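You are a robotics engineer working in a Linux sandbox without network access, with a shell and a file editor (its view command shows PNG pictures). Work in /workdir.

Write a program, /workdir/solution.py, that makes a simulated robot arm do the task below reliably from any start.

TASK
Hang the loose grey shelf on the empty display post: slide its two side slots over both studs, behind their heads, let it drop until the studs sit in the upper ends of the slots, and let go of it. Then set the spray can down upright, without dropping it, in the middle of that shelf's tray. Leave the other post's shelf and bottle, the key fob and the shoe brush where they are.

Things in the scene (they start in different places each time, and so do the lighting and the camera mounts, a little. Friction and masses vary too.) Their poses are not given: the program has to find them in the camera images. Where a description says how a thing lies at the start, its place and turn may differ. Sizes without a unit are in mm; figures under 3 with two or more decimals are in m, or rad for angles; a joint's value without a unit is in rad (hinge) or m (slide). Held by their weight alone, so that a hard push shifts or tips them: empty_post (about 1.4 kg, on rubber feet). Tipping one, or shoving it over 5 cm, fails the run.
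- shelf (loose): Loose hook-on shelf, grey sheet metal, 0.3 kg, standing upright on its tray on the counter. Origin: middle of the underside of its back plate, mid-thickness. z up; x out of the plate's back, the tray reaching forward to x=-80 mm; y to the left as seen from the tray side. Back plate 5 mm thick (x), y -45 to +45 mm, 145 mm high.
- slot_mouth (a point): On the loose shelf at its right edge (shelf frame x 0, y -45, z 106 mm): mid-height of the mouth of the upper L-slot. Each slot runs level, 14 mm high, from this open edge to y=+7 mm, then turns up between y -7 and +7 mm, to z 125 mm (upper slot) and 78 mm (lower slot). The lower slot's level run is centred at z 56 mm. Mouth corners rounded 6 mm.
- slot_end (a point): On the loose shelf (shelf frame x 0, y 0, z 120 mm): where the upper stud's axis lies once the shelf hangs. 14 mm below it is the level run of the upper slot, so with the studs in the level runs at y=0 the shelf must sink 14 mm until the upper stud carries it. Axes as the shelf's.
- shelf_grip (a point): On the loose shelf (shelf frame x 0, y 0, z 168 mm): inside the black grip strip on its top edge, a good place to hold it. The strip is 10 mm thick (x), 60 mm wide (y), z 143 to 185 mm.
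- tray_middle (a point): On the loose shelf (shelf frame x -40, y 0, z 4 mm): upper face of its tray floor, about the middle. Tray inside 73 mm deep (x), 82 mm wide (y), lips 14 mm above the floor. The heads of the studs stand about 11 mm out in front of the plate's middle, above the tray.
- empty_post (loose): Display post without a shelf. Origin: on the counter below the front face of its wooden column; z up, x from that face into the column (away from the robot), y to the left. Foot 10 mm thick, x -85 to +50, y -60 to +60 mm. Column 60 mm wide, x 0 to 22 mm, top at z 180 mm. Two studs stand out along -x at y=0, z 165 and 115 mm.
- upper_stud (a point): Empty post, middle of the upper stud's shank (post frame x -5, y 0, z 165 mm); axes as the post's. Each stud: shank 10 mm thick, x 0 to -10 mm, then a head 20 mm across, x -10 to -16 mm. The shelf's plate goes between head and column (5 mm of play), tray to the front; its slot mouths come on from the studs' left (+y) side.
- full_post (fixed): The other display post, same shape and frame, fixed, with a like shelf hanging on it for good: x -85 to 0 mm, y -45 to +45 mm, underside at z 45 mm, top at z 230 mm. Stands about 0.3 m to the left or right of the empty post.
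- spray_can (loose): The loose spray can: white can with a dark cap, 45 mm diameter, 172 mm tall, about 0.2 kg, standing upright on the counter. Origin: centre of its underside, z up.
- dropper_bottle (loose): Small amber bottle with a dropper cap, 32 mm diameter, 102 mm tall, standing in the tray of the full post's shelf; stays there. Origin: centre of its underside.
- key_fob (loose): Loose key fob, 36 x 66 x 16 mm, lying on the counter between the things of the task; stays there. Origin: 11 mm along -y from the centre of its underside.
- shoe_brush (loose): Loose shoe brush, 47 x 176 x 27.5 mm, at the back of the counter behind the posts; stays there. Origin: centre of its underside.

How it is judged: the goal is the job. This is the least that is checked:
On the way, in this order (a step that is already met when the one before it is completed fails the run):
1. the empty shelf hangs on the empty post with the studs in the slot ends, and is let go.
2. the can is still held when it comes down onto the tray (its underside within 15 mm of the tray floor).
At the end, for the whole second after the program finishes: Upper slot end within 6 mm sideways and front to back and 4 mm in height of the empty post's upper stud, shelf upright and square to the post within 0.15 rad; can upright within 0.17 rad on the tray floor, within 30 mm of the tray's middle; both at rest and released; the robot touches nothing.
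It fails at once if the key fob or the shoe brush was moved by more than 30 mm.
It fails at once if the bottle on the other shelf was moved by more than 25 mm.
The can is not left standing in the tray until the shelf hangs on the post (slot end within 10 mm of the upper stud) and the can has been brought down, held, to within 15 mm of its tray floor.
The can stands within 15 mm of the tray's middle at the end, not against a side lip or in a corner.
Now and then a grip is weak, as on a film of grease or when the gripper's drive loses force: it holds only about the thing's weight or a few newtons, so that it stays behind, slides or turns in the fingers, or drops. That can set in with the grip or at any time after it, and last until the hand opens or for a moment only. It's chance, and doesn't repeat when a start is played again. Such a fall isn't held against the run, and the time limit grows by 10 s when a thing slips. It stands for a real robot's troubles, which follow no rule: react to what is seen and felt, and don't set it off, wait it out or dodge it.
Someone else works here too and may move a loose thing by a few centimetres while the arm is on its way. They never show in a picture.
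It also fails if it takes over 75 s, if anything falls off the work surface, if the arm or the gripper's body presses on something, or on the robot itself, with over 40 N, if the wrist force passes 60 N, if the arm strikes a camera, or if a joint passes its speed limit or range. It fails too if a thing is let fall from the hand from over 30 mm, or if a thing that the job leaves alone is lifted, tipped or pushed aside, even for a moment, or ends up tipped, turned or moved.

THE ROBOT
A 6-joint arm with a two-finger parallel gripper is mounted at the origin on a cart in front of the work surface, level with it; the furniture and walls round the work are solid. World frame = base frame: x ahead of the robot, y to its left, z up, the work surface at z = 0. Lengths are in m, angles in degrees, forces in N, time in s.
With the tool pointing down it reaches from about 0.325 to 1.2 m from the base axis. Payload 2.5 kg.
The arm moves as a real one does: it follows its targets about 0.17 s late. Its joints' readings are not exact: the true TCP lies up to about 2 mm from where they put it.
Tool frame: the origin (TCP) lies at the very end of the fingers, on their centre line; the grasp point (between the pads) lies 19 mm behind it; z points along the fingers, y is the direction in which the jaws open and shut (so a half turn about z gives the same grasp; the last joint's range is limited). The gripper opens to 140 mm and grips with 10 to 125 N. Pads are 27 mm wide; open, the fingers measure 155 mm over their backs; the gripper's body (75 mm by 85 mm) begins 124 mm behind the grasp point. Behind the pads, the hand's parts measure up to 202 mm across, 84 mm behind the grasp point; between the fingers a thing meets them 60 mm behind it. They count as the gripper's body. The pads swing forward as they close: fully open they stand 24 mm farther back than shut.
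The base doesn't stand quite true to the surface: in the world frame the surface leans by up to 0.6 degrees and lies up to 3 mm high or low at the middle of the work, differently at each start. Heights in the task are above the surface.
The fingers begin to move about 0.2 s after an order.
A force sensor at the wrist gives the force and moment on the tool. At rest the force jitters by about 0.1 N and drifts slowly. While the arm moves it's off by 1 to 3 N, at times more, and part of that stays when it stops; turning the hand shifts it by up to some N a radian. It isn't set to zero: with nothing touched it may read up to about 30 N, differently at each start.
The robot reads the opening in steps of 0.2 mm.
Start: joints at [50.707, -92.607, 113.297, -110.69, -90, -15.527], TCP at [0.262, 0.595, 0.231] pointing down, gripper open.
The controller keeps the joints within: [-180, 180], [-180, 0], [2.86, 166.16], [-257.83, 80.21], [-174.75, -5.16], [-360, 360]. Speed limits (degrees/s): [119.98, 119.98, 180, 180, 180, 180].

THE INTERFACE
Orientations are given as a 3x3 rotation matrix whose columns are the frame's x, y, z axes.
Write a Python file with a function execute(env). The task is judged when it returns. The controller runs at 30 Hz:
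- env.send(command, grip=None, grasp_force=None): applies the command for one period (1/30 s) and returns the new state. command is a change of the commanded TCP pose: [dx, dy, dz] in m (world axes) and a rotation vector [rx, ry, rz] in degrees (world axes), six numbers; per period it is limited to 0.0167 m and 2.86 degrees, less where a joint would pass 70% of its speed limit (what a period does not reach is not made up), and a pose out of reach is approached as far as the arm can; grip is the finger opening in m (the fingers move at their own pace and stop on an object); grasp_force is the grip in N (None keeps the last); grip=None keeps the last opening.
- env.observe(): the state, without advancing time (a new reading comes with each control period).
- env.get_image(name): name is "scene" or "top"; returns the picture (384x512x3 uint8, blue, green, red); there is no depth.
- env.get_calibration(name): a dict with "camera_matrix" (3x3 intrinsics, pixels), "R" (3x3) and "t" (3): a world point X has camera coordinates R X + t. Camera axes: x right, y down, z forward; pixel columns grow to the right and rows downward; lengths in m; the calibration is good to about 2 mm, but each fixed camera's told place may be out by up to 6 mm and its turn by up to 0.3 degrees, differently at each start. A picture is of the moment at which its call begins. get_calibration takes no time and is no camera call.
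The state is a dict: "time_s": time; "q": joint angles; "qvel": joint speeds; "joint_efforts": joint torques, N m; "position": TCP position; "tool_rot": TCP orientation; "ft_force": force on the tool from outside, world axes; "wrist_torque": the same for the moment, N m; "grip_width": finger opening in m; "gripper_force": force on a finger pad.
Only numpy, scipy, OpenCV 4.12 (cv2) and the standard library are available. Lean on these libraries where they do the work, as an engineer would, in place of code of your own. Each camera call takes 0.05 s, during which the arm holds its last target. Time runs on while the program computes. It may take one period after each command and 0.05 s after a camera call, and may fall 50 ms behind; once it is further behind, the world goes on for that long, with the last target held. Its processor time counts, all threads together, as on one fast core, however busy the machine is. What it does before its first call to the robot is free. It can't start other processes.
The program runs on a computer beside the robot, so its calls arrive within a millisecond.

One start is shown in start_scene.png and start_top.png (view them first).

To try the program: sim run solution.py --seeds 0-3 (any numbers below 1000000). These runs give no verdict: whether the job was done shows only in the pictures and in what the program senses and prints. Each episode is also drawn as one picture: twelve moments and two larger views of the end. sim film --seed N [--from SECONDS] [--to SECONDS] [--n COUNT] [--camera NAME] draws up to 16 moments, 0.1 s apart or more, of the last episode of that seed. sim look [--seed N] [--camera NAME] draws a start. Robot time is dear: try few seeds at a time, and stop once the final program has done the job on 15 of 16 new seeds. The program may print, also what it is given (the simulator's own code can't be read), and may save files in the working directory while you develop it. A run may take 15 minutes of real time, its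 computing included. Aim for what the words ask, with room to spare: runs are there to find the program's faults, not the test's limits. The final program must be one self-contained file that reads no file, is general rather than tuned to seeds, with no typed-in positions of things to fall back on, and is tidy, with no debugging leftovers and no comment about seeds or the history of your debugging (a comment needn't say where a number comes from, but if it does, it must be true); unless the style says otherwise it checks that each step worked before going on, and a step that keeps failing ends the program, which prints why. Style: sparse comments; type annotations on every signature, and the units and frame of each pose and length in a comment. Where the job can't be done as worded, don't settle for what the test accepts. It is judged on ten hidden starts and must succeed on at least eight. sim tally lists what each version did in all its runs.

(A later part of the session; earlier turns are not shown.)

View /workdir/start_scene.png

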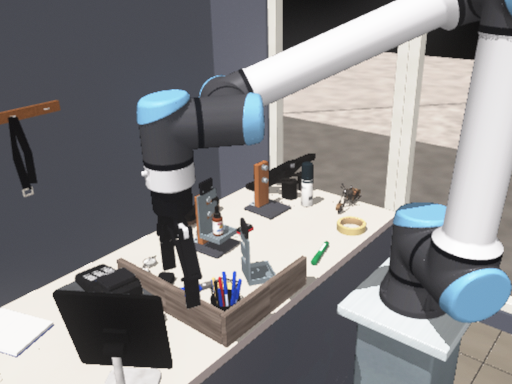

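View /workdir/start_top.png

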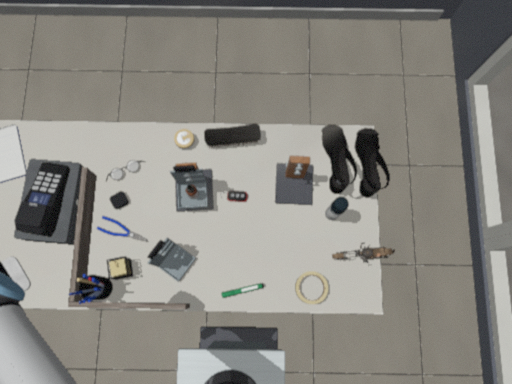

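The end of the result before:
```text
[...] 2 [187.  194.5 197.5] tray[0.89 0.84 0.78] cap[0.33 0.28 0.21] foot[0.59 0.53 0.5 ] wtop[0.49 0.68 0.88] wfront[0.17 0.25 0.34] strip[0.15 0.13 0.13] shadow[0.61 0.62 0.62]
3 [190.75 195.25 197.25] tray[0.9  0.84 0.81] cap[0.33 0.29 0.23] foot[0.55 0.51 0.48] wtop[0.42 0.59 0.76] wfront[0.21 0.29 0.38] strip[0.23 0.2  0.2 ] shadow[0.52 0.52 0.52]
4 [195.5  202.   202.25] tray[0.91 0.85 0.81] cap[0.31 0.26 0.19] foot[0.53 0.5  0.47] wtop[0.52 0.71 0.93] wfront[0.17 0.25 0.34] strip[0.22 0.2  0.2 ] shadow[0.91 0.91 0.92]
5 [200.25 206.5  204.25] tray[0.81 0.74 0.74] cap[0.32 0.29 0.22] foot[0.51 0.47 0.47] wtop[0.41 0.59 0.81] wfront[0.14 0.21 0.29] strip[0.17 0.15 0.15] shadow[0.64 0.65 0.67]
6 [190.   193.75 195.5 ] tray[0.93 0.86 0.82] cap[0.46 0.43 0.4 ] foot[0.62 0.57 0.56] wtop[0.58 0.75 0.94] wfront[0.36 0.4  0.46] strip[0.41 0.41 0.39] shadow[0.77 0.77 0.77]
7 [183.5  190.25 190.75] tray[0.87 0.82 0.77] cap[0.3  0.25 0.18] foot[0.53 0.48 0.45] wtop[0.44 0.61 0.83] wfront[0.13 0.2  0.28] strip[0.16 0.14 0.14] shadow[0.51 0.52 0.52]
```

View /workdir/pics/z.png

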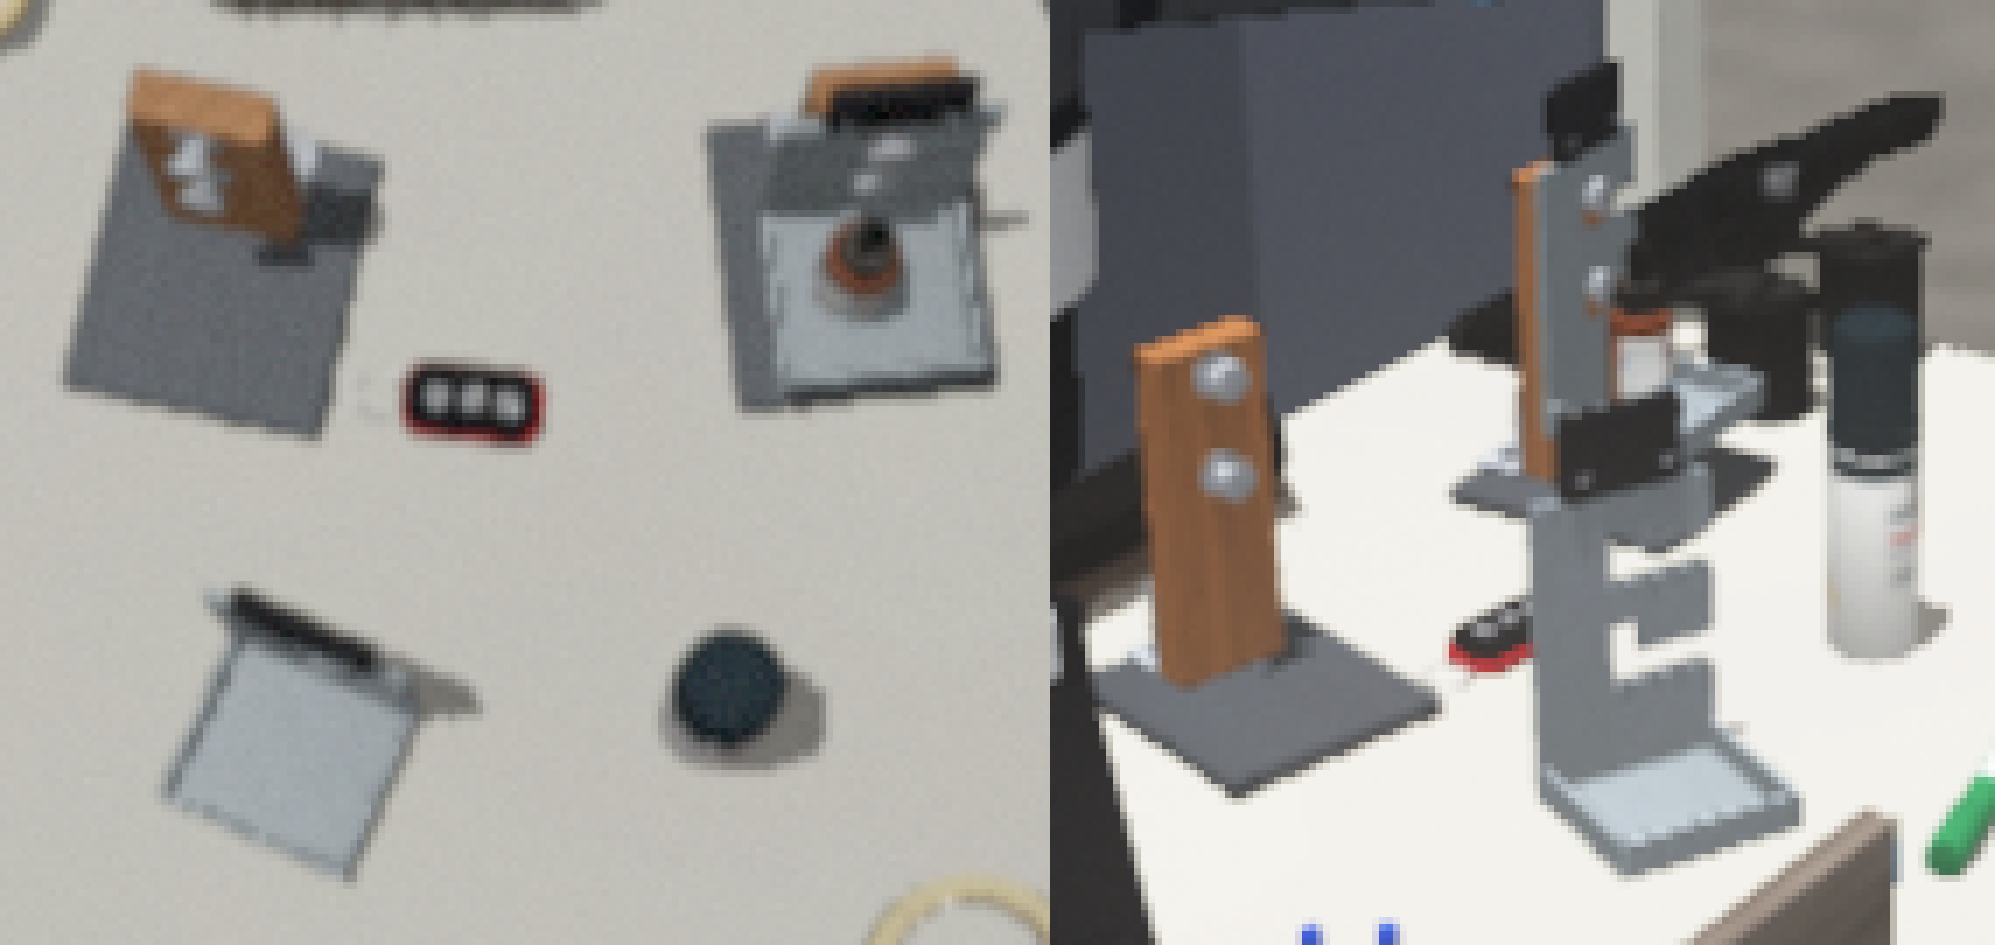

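```bash
cd /workdir; cat > vis.py <<'E'
"""Hang the loose shelf on the empty display post, then stand the spray can in its tray.

Lengths are in m, angles in rad and forces in N unless a comment says otherwise.
A pose is a 4x4 matrix that takes a thing's own frame to the world (robot base) frame.
"""
from __future__ import annotations

from dataclasses import dataclass
from typing import Any, Callable, Sequence

import cv2
import numpy as np
from numpy.lib.stride_tricks import sliding_window_view
from scipy import ndimage
from scipy.optimize import least_squares
from scipy.spatial import ConvexHull
from scipy.spatial.transform import Rotation

cv2.setNumThreads(1)

Array = np.ndarray
Params = dict[str, Array]
PoseFn = Callable[[Params], Array]


class Failure(Exception):
    """A step did not work and cannot be tried again."""


# ---------------------------------------------------------------- geometry

def pose(xyz: Sequence[float] = (0, 0, 0), rotvec: Sequence[float] = (0, 0, 0)) -> Array:
    out = np.eye(4)
    out[:3, :3] = cv2.Rodrigues(np.array(rotvec, float))[0]
    out[:3, 3] = xyz
    return out


def flat_pose(x: float, y: float, yaw: float, z: float = 0.0) -> Array:
    return pose((x, y, z), (0, 0, yaw))


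def apply(frame: Array, points: Array | Sequence[float]) -> Array:
    return np.asarray(points) @ frame[:3, :3].T + frame[:3, 3]


def inv(frame: Array) -> Array:
    return np.linalg.inv(frame)


def rotvec_of(frame: Array) -> Array:
    return Rotation.from_matrix(frame[:3, :3]).as_rotvec()


def yaw_of(frame: Array) -> float:
    return float(np.arctan2(frame[1, 0], frame[0, 0]))


def wrap(angle: float) -> float:
    return (angle + np.pi) % (2 * np.pi) - np.pi


# ---------------------------------------------------------------- models

NOTHING, BLACK, METAL, WOOD, FOOT, CAP, WHITE = range(7)


class Part:
    """A convex piece of one material; corners in m, in the frame of the thing it belongs to."""

    def __init__(self, corners: Array, material: int) -> None:
        self.corners = corners
        self.material = material
        self.planes = np.unique(ConvexHull(corners).equations.round(7), axis=0)


Model = list[Part]


def box(material: int, x: Sequence[float], y: Sequence[float], z: Sequence[float]) -> Part:
    """Extents in mm."""
    return Part(np.array([(a, b, c) for a in x for b in y for c in z]) / 1000, material)


def rod(material: int, radius: float, span: Sequence[float], centre: Sequence[float] = (0, 0),
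        axis: int = 2) -> Part:
    """Cylinder along the given axis; sizes in mm."""
    turn = np.linspace(0, 2 * np.pi, 16, endpoint=False)
    ring = np.c_[np.cos(turn), np.sin(turn)] * radius * 1.01 + centre
    return Part(np.vstack([np.insert(ring, axis, end, axis=1) for end in span]) / 1000, material)


def moved(model: Model, frame: Array) -> Model:
    return [Part(apply(frame, part.corners), part.material) for part in model]


PLATE = (-2.5, 2.5)  # mm, shelf x
SHELF = [
    box(BLACK, (-5, 5), (-30, 30), (143, 185)),
    box(METAL, PLATE, (7, 45), (0, 145)),
    box(METAL, PLATE, (-45, 7), (0, 49)),
    box(METAL, PLATE, (-45, -7), (63, 99)),
    box(METAL, PLATE, (-7, 7), (78, 99)),
    box(METAL, PLATE, (-45, -7), (113, 145)),
    box(METAL, PLATE, (-7, 7), (125, 145)),
    box(METAL, (-80, -2.5), (-45, 45), (0, 18)),
]
POST = [
    box(FOOT, (-85, 50), (-60, 60), (0, 10)),
    box(WOOD, (0, 22), (-30, 30), (10, 180)),
    rod(METAL, 10, (-16, -10), (0, 165), axis=0),
    rod(METAL, 10, (-16, -10), (0, 115), axis=0),
]
CAN = [rod(CAP, 22.5, (105, 172)), rod(WHITE, 22.5, (0, 105))]
HUNG = pose((-0.005, 0, 0.045))  # hanging shelf, post frame
FULL_POST = POST + moved(SHELF, HUNG)


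# ---------------------------------------------------------------- pictures

@dataclass
class Camera:
    matrix: Array  # intrinsics, pixels
    frame: Array  # takes world points to the camera frame

    def project(self, points: Array) -> Array:
        pixels = apply(self.frame, points) @ self.matrix.T
        return pixels[..., :2] / pixels[..., 2:]

    def rays(self, pixels: Array) -> tuple[Array, Array]:
        """Eye and ray directions in the world frame, scaled to unit depth."""
        back = inv(self.frame)
        return back[:3, 3], np.c_[pixels, np.ones(len(pixels))] @ inv(self.matrix).T @ back[:3, :3].T

    def at_height(self, pixel: Sequence[float], z: float) -> Array:
        eye, (ray,) = self.rays(np.array([pixel], float))
        return eye + ray * (z - eye[2]) / ray[2]

    def facing(self, frame: Array) -> Camera:
        """The same camera, taking points in the given frame."""
        return Camera(self.matrix, self.frame @ frame)


def cast(camera: Camera, model: Model, pixels: Array) -> tuple[Array, Array]:
    """Material and depth of what each pixel shows of the model."""
    eye, rays = camera.rays(pixels)
    material = np.full(len(pixels), NOTHING)
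    depth = np.full(len(pixels), np.inf)
    for part in model:
        slope = part.planes[:, :3] @ rays.T + 1e-12
        reach = -(part.planes[:, :3] @ eye + part.planes[:, 3])[:, None] / slope
        enter = np.where(slope < 0, reach, 0).max(0)
        hit = (enter < np.where(slope > 0, reach, np.inf).min(0)) & (enter < depth)
        material[hit], depth[hit] = part.material, enter[hit]
    return material, depth


def outline(camera: Camera, model: Model, step: float) -> tuple[Array, Array]:
    """Model points, step pixels apart, on the visible borders of its materials, and their image normals."""
    points, normals, materials = [], [], []
    for part in model:
        flat = camera.project(part.corners)
        first = cv2.convexHull(flat.astype(np.float32), returnPoints=False).ravel()
        second = np.roll(first, -1)
        sides = flat[second] - flat[first]
        lengths = np.linalg.norm(sides, axis=1) + 1e-9
        ends = np.cumsum(lengths)
        along = np.arange(step / 2, ends[-1], step)
        side = np.searchsorted(ends, along)
        left = ((ends[side] - along) / lengths[side])[:, None]
        points.append(part.corners[first[side]] * left + part.corners[second[side]] * (1 - left))
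        normals.append(sides[side, ::-1] * (1, -1) / lengths[side, None])
        materials.append(np.full(len(side), part.material))
    points, normals, materials = map(np.concatenate, (points, normals, materials))
    pixels = camera.project(points)
    shown, depth = cast(camera, model, np.vstack([pixels + d * normals for d in (-0.05, 0.3, 1.2)]))
    inner, near, far = shown.reshape(3, -1)
    in_front = depth[len(points):2 * len(points)] > apply(camera.frame, points)[:, 2] - 0.004
    keep = (inner == materials) & (near != materials) & (far != materials) & in_front
    return points[keep], normals[keep]


class Picture:
    """An image scaled so that the counter is white, with maps of its edges and materials."""

    def __init__(self, name: str, image: Array, camera: Camera) -> None:
        self.name = name
        reachable = np.mgrid[0.35:0.8:0.02, -0.4:0.4:0.02, 0:1].reshape(3, -1).T
        u, v = camera.project(reachable).round().astype(int).T
        ground = image[v.clip(0, image.shape[0] - 1), u.clip(0, image.shape[1] - 1)].astype(np.float32)
        light = ground.sum(1)
        counter = np.median(ground[light >= np.percentile(light, 60)], axis=0)
        self.colour = image.astype(np.float32) / counter
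        self._maps: Array | None = None

    def maps(self) -> Array:
        """Likeness, 0 to 1, to each material, followed by edge strength in eight directions."""
        if self._maps is None:
            smooth = cv2.GaussianBlur(self.colour, (0, 0), 0.7)
            b, g, r = cv2.split(smooth)
            grey, blue = (b + g + r) / 3, b - r
            not_warm = ramp(blue, -0.04, 0.0)
            likeness = [
                ramp(grey, 0.5, 0.9),
                ramp(grey, 0.6, 0.3) * ramp(abs(blue), 0.09, 0.05),
                ramp(grey, 0.15, 0.3) * ramp(blue, 0.0, 0.04) * ramp(blue, 0.3, 0.2) * ramp(grey, 1.0, 0.93),
                ramp(blue, -0.03, -0.1) * ramp(g - b, 0.0, 0.03) * ramp(grey, 0.9, 0.8),
                ramp(grey, 0.75, 0.62) * ramp(grey, 0.1, 0.2) * not_warm,
                ramp(grey, 0.58, 0.45) * ramp(blue, 0.015, 0.05) * ramp(g - r, 0.0, 0.025),
                ramp(grey, 0.25, 0.45) * ramp(abs(blue), 0.12, 0.06),
            ]
            dx, dy = (cv2.Sobel(smooth, cv2.CV_32F, *order, scale=1 / 8) for order in ((1, 0), (0, 1)))
            mean = np.full((1, 3), 1 / 3)
            xx, xy, yy = (cv2.transform(product, mean) for product in (dx * dx, dx * dy, dy * dy))
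            for turn in np.arange(8) * np.pi / 8:
                c, s = float(np.cos(turn)), float(np.sin(turn))
                across = c * c * xx + 2 * c * s * xy + s * s * yy
                likeness.append(across / (xx + yy + 0.03 ** 2) * across / (xx + yy + 1e-6))
            self._maps = np.array(likeness, np.float32)
        return self._maps

    def edges(self, pixels: Array, normals: Array, reach: float) -> tuple[Array, Array]:
        """Distance in pixels along each normal to the best edge within reach, and whether there is one."""
        steps = np.arange(-reach - 0.75, reach + 0.76, 0.25)
        tangents = normals[:, ::-1] * (1, -1)
        profile = 0.0
        for aside in (-0.7, 0.0, 0.7):
            grid = ((pixels + aside * tangents)[:, None] + steps[:, None] * normals[:, None]).astype(np.float32)
            profile = profile + cv2.remap(self.colour, grid, None, cv2.INTER_LINEAR) / 3
        slope = np.linalg.norm(ndimage.gaussian_filter1d(profile, 2.0, axis=1, order=1, mode="nearest"), axis=2) * 4
        before, middle, after = slope[:, :-2], slope[:, 1:-1], slope[:, 2:]
        peak = (middle > before) & (middle >= after) & (middle > 0.05) & (abs(steps[1:-1]) <= reach)
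        merit = peak * np.sqrt(middle) * np.exp(-0.5 * (steps[1:-1] / (0.8 * reach)) ** 2)
        rows, best = np.arange(len(pixels)), merit.argmax(1)
        a, b, c = before[rows, best], middle[rows, best], after[rows, best]
        return steps[best + 1] + 0.125 * (a - c) / np.minimum(a - 2 * b + c, -1e-9), peak[rows, best]


def ramp(values: Array, zero: float, one: float) -> Array:
    return np.clip((values - zero) / (one - zero), 0, 1)


def match(picture: Picture, camera: Camera, model: Model, reach: int) -> Array:
    """Score, 0 to 1, of the model's image for each shift (rows, columns) of up to reach pixels."""
    points, normals = outline(camera, model, 2.0)
    border = camera.project(points)
    direction = np.round(np.arctan2(normals[:, 1], normals[:, 0]) * 8 / np.pi).astype(int) % 8
    (u0, v0), (u1, v1) = border.min(0), border.max(0)
    inside = np.mgrid[u0:u1:2.0, v0:v1:2.0].reshape(2, -1).T.round()
    material, _ = cast(camera, model, inside)
    inside, material = inside[material != NOTHING], material[material != NOTHING]
    share = np.bincount(material)[material] ** -0.7
    weights = np.r_[np.full(len(border), 0.55 / len(border)), 0.45 * share / share.sum()].astype(np.float32)
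    windows = sliding_window_view(picture.maps(), (2 * reach + 1,) * 2, axis=(1, 2))
    u, v = np.vstack([border, inside]).round().astype(int).T - reach
    valid = (u >= 0) & (v >= 0) & (u < windows.shape[2]) & (v < windows.shape[1])
    layer = np.r_[WHITE + 1 + direction, material]
    return np.tensordot(weights[valid], windows[layer[valid], v[valid], u[valid]], 1)


def best_match(picture: Picture, camera: Camera, model: Model, guesses: Sequence[Array],
               reach: int) -> tuple[float, Array]:
    """The best of the guessed poses, each free to slide level by reach pixels, and its score."""
    best = (-1.0, guesses[0])
    for guess in guesses:
        scores = match(picture, camera.facing(guess), model, reach)
        if scores.max() > best[0]:
            row, column = np.unravel_index(scores.argmax(), scores.shape)
            middle = apply(guess, np.vstack([part.corners for part in model]).mean(0))
            there = camera.at_height(camera.project(middle) + (column - reach, row - reach), middle[2])
            best = (float(scores.max()), pose(there - middle) @ guess)
    return best


def blobs(picture: Picture, material: int, size: float, count: int) -> Array:
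    """Pixels (column, row) round which the material is densest."""
    density = cv2.GaussianBlur(picture.maps()[material], (0, 0), size)
    rows, columns = np.nonzero((density == cv2.dilate(density, np.ones((15, 15)))) & (density > 0.2))
    return np.c_[columns, rows][np.argsort(-density[rows, columns])][:count]


def search(picture: Picture, camera: Camera, model: Model, material: int, size: float, mark: Sequence[float],
           yaws: Array, reach: int, allowed: Callable[[Array], bool]) -> tuple[float, Array]:
    """Find an upright thing by trying its mark (a point in its own frame) on each blob of the material."""
    spots = [camera.at_height(pixel, mark[2]) for pixel in blobs(picture, material, size, 200)]
    found = [(0.0, np.eye(4))]
    for x, y, _ in [spot for spot in spots if allowed(spot)][:8]:
        guesses = [flat_pose(x, y, yaw) @ pose((-mark[0], -mark[1], 0)) for yaw in yaws]
        found.append(best_match(picture, camera, model, guesses, reach))
    print('   cands', np.round(sorted(f[0] for f in found)[::-1][:4], 2), len(found))
    return max(found, key=lambda item: item[0])
E
cat > t1.py <<'E'
from vis import *
import pickle,time,sys
def cam(c):
    f=np.eye(4); f[:3,:3]=c['R']; f[:3,3]=c['t']; return Camera(c['camera_matrix'],f)
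def draw(im,camera,items,roi,k=4):
    x0,x1,y0,y1=roi
    o=cv2.resize(im[y0:y1,x0:x1],None,fx=k,fy=k,interpolation=cv2.INTER_CUBIC)
    for m,T in items:
        c=camera.facing(T); p,n=outline(c,m,1.5)
        for q,nn in zip(c.project(p),n):
            q=((q-(x0,y0)+.5)*k-.5); cv2.circle(o,tuple(np.round(q*8).astype(int)),7,(0,255,0),-1,cv2.LINE_AA,3)
    return o
if __name__=='__main__':
  out=[]
  for i in range(8):
    d=pickle.load(open(f'data/{i}.pkl','rb')); c=cam(d['top_cal'])
    t=time.process_time()
    P=Picture('top',d['top'],c); P.maps(); t1=time.process_time()-t
    ok=lambda p: 0.3<p[0]<0.9 and abs(p[1])<0.45
    post=search(P,c,POST,WOOD,3,(0.005,0,.15),np.radians(np.arange(-30,31,10)),10,ok)
    full=search(P,c,FULL_POST,WOOD,2,(0.015,0,.18),np.radians(np.arange(-30,31,10)),8,ok)
    ok2=lambda p: ok(p) and all(np.linalg.norm(p[:2]-apply(q[1],(-.02,0,0))[:2])>.085 for q in (post,full))
    sh=search(P,c,SHELF,METAL,6,(-0.04,0,.01),np.radians(np.arange(0,360,12)),9,ok2)
    can=search(P,c,CAN,CAP,3,(0,0,.16),np.zeros(1),5,ok2)
    print(i,round(t1,3),round(time.process_time()-t,2),[(round(s,2),T[:2,3].round(3),round(np.degrees(yaw_of(T)))) for s,T in (post,full,sh,can)])
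    out.append(draw(d['top'],c,[(POST,post[1]),(FULL_POST,full[1]),(SHELF,sh[1]),(CAN,can[1])],(150,350,130,290),3))
  out.append(out[0]*0)
  cv2.imwrite('pics/z.png',np.vstack([np.hstack(out[i:i+3]) for i in (0,3,6)]))
E
OMP_NUM_THREADS=1 python3 t1.py
```

View /workdir/pics/z.png

```text
   cands [0.78 0.76 0.55 0.32] 9
   cands [0.73 0.56 0.56 0.47] 9
   cands [0.] 1
   cands [0.8  0.53 0.26 0.24] 5
0 0.033 0.33 [(0.78, array([0.68 , 0.085]), -10), (0.73, array([ 0.683, -0.194]), 0), (0.0, array([0., 0.]), 0), (0.8, array([ 0.458, -0.128]), 0)]
   cands [0.77 0.77 0.62 0.34] 9
   cands [0.73 0.73 0.61 0.6 ] 9
   cands [0.8  0.41 0.4  0.26] 8
   cands [0.81 0.5  0.4  0.38] 6
1 0.043 0.79 [(0.77, array([ 0.643, -0.178]), 10), (0.73, array([0.652, 0.169]), 0), (0.8, array([0.436, 0.167]), 180), (0.81, array([ 0.487, -0.157]), 0)]
   cands [0.78 0.62 0.33 0.32] 9
   cands [0.59 0.59 0.48 0.31] 9
   cands [0.73 0.72 0.66 0.57] 9
   cands [0.83 0.57 0.51 0.5 ] 9
2 0.031 0.73 [(0.78, array([0.684, 0.107]), -10), (0.59, array([0.678, 0.11 ]), -10), (0.73, array([0.475, 0.02 ]), 0), (0.83, array([ 0.425, -0.158]), 0)]
   cands [0.79 0.79 0.6  0.36] 9
   cands [0.74 0.58 0.55 0.32] 9
   cands [0.79 0.42 0.4  0.37] 9
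   cands [0.85 0.48 0.41 0.32] 6
3 0.031 0.75 [(0.79, array([ 0.667, -0.135]), 0), (0.74, array([0.662, 0.172]), -10), (0.79, array([0.483, 0.102]), 72), (0.85, array([ 0.527, -0.267]), 0)]
   cands [0.78 0.78 0.61 0.35] 9
   cands [0.6  0.59 0.45 0.25] 9
   cands [0.82 0.72 0.66 0.65] 9
   cands [0.83 0.53 0.5  0.43] 8
4 0.025 0.71 [(0.78, array([0.686, 0.146]), -10), (0.6, array([0.683, 0.146]), -10), (0.82, array([0.437, 0.185]), 168), (0.83, array([ 0.502, -0.232]), 0)]
   cands [0.75 0.74 0.63 0.32] 9
   cands [0.73 0.57 0.57 0.27] 9
   cands [0.74 0.42 0.39 0.25] 6
   cands [0.83 0.47 0.32 0.3 ] 5
5 0.033 0.56 [(0.75, array([ 0.636, -0.148]), -10), (0.73, array([0.668, 0.194]), -10), (0.74, array([0.501, 0.05 ]), 12), (0.83, array([ 0.458, -0.091]), 0)]
   cands [0.75 0.75 0.58 0.31] 9
   cands [0.71 0.54 0.53 0.43] 9
   cands [0.71 0.44 0.4  0.23] 6
   cands [0.77 0.49 0.32 0.  ] 4
6 0.028 0.5 [(0.75, array([0.683, 0.141]), 0), (0.71, array([ 0.705, -0.162]), 0), (0.71, array([0.459, 0.02 ]), 180), (0.77, array([ 0.418, -0.096]), 0)]
   cands [0.77 0.76 0.61 0.32] 9
   cands [0.75 0.59 0.58 0.27] 9
   cands [0.77 0.41 0.38 0.27] 6
   cands [0.81 0.49 0.42 0.35] 7
7 0.026 0.51 [(0.77, array([ 0.654, -0.146]), -10), (0.75, array([0.666, 0.174]), 10), (0.77, array([ 0.468, -0.029]), 36), (0.81, array([ 0.444, -0.185]), 0)]
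```

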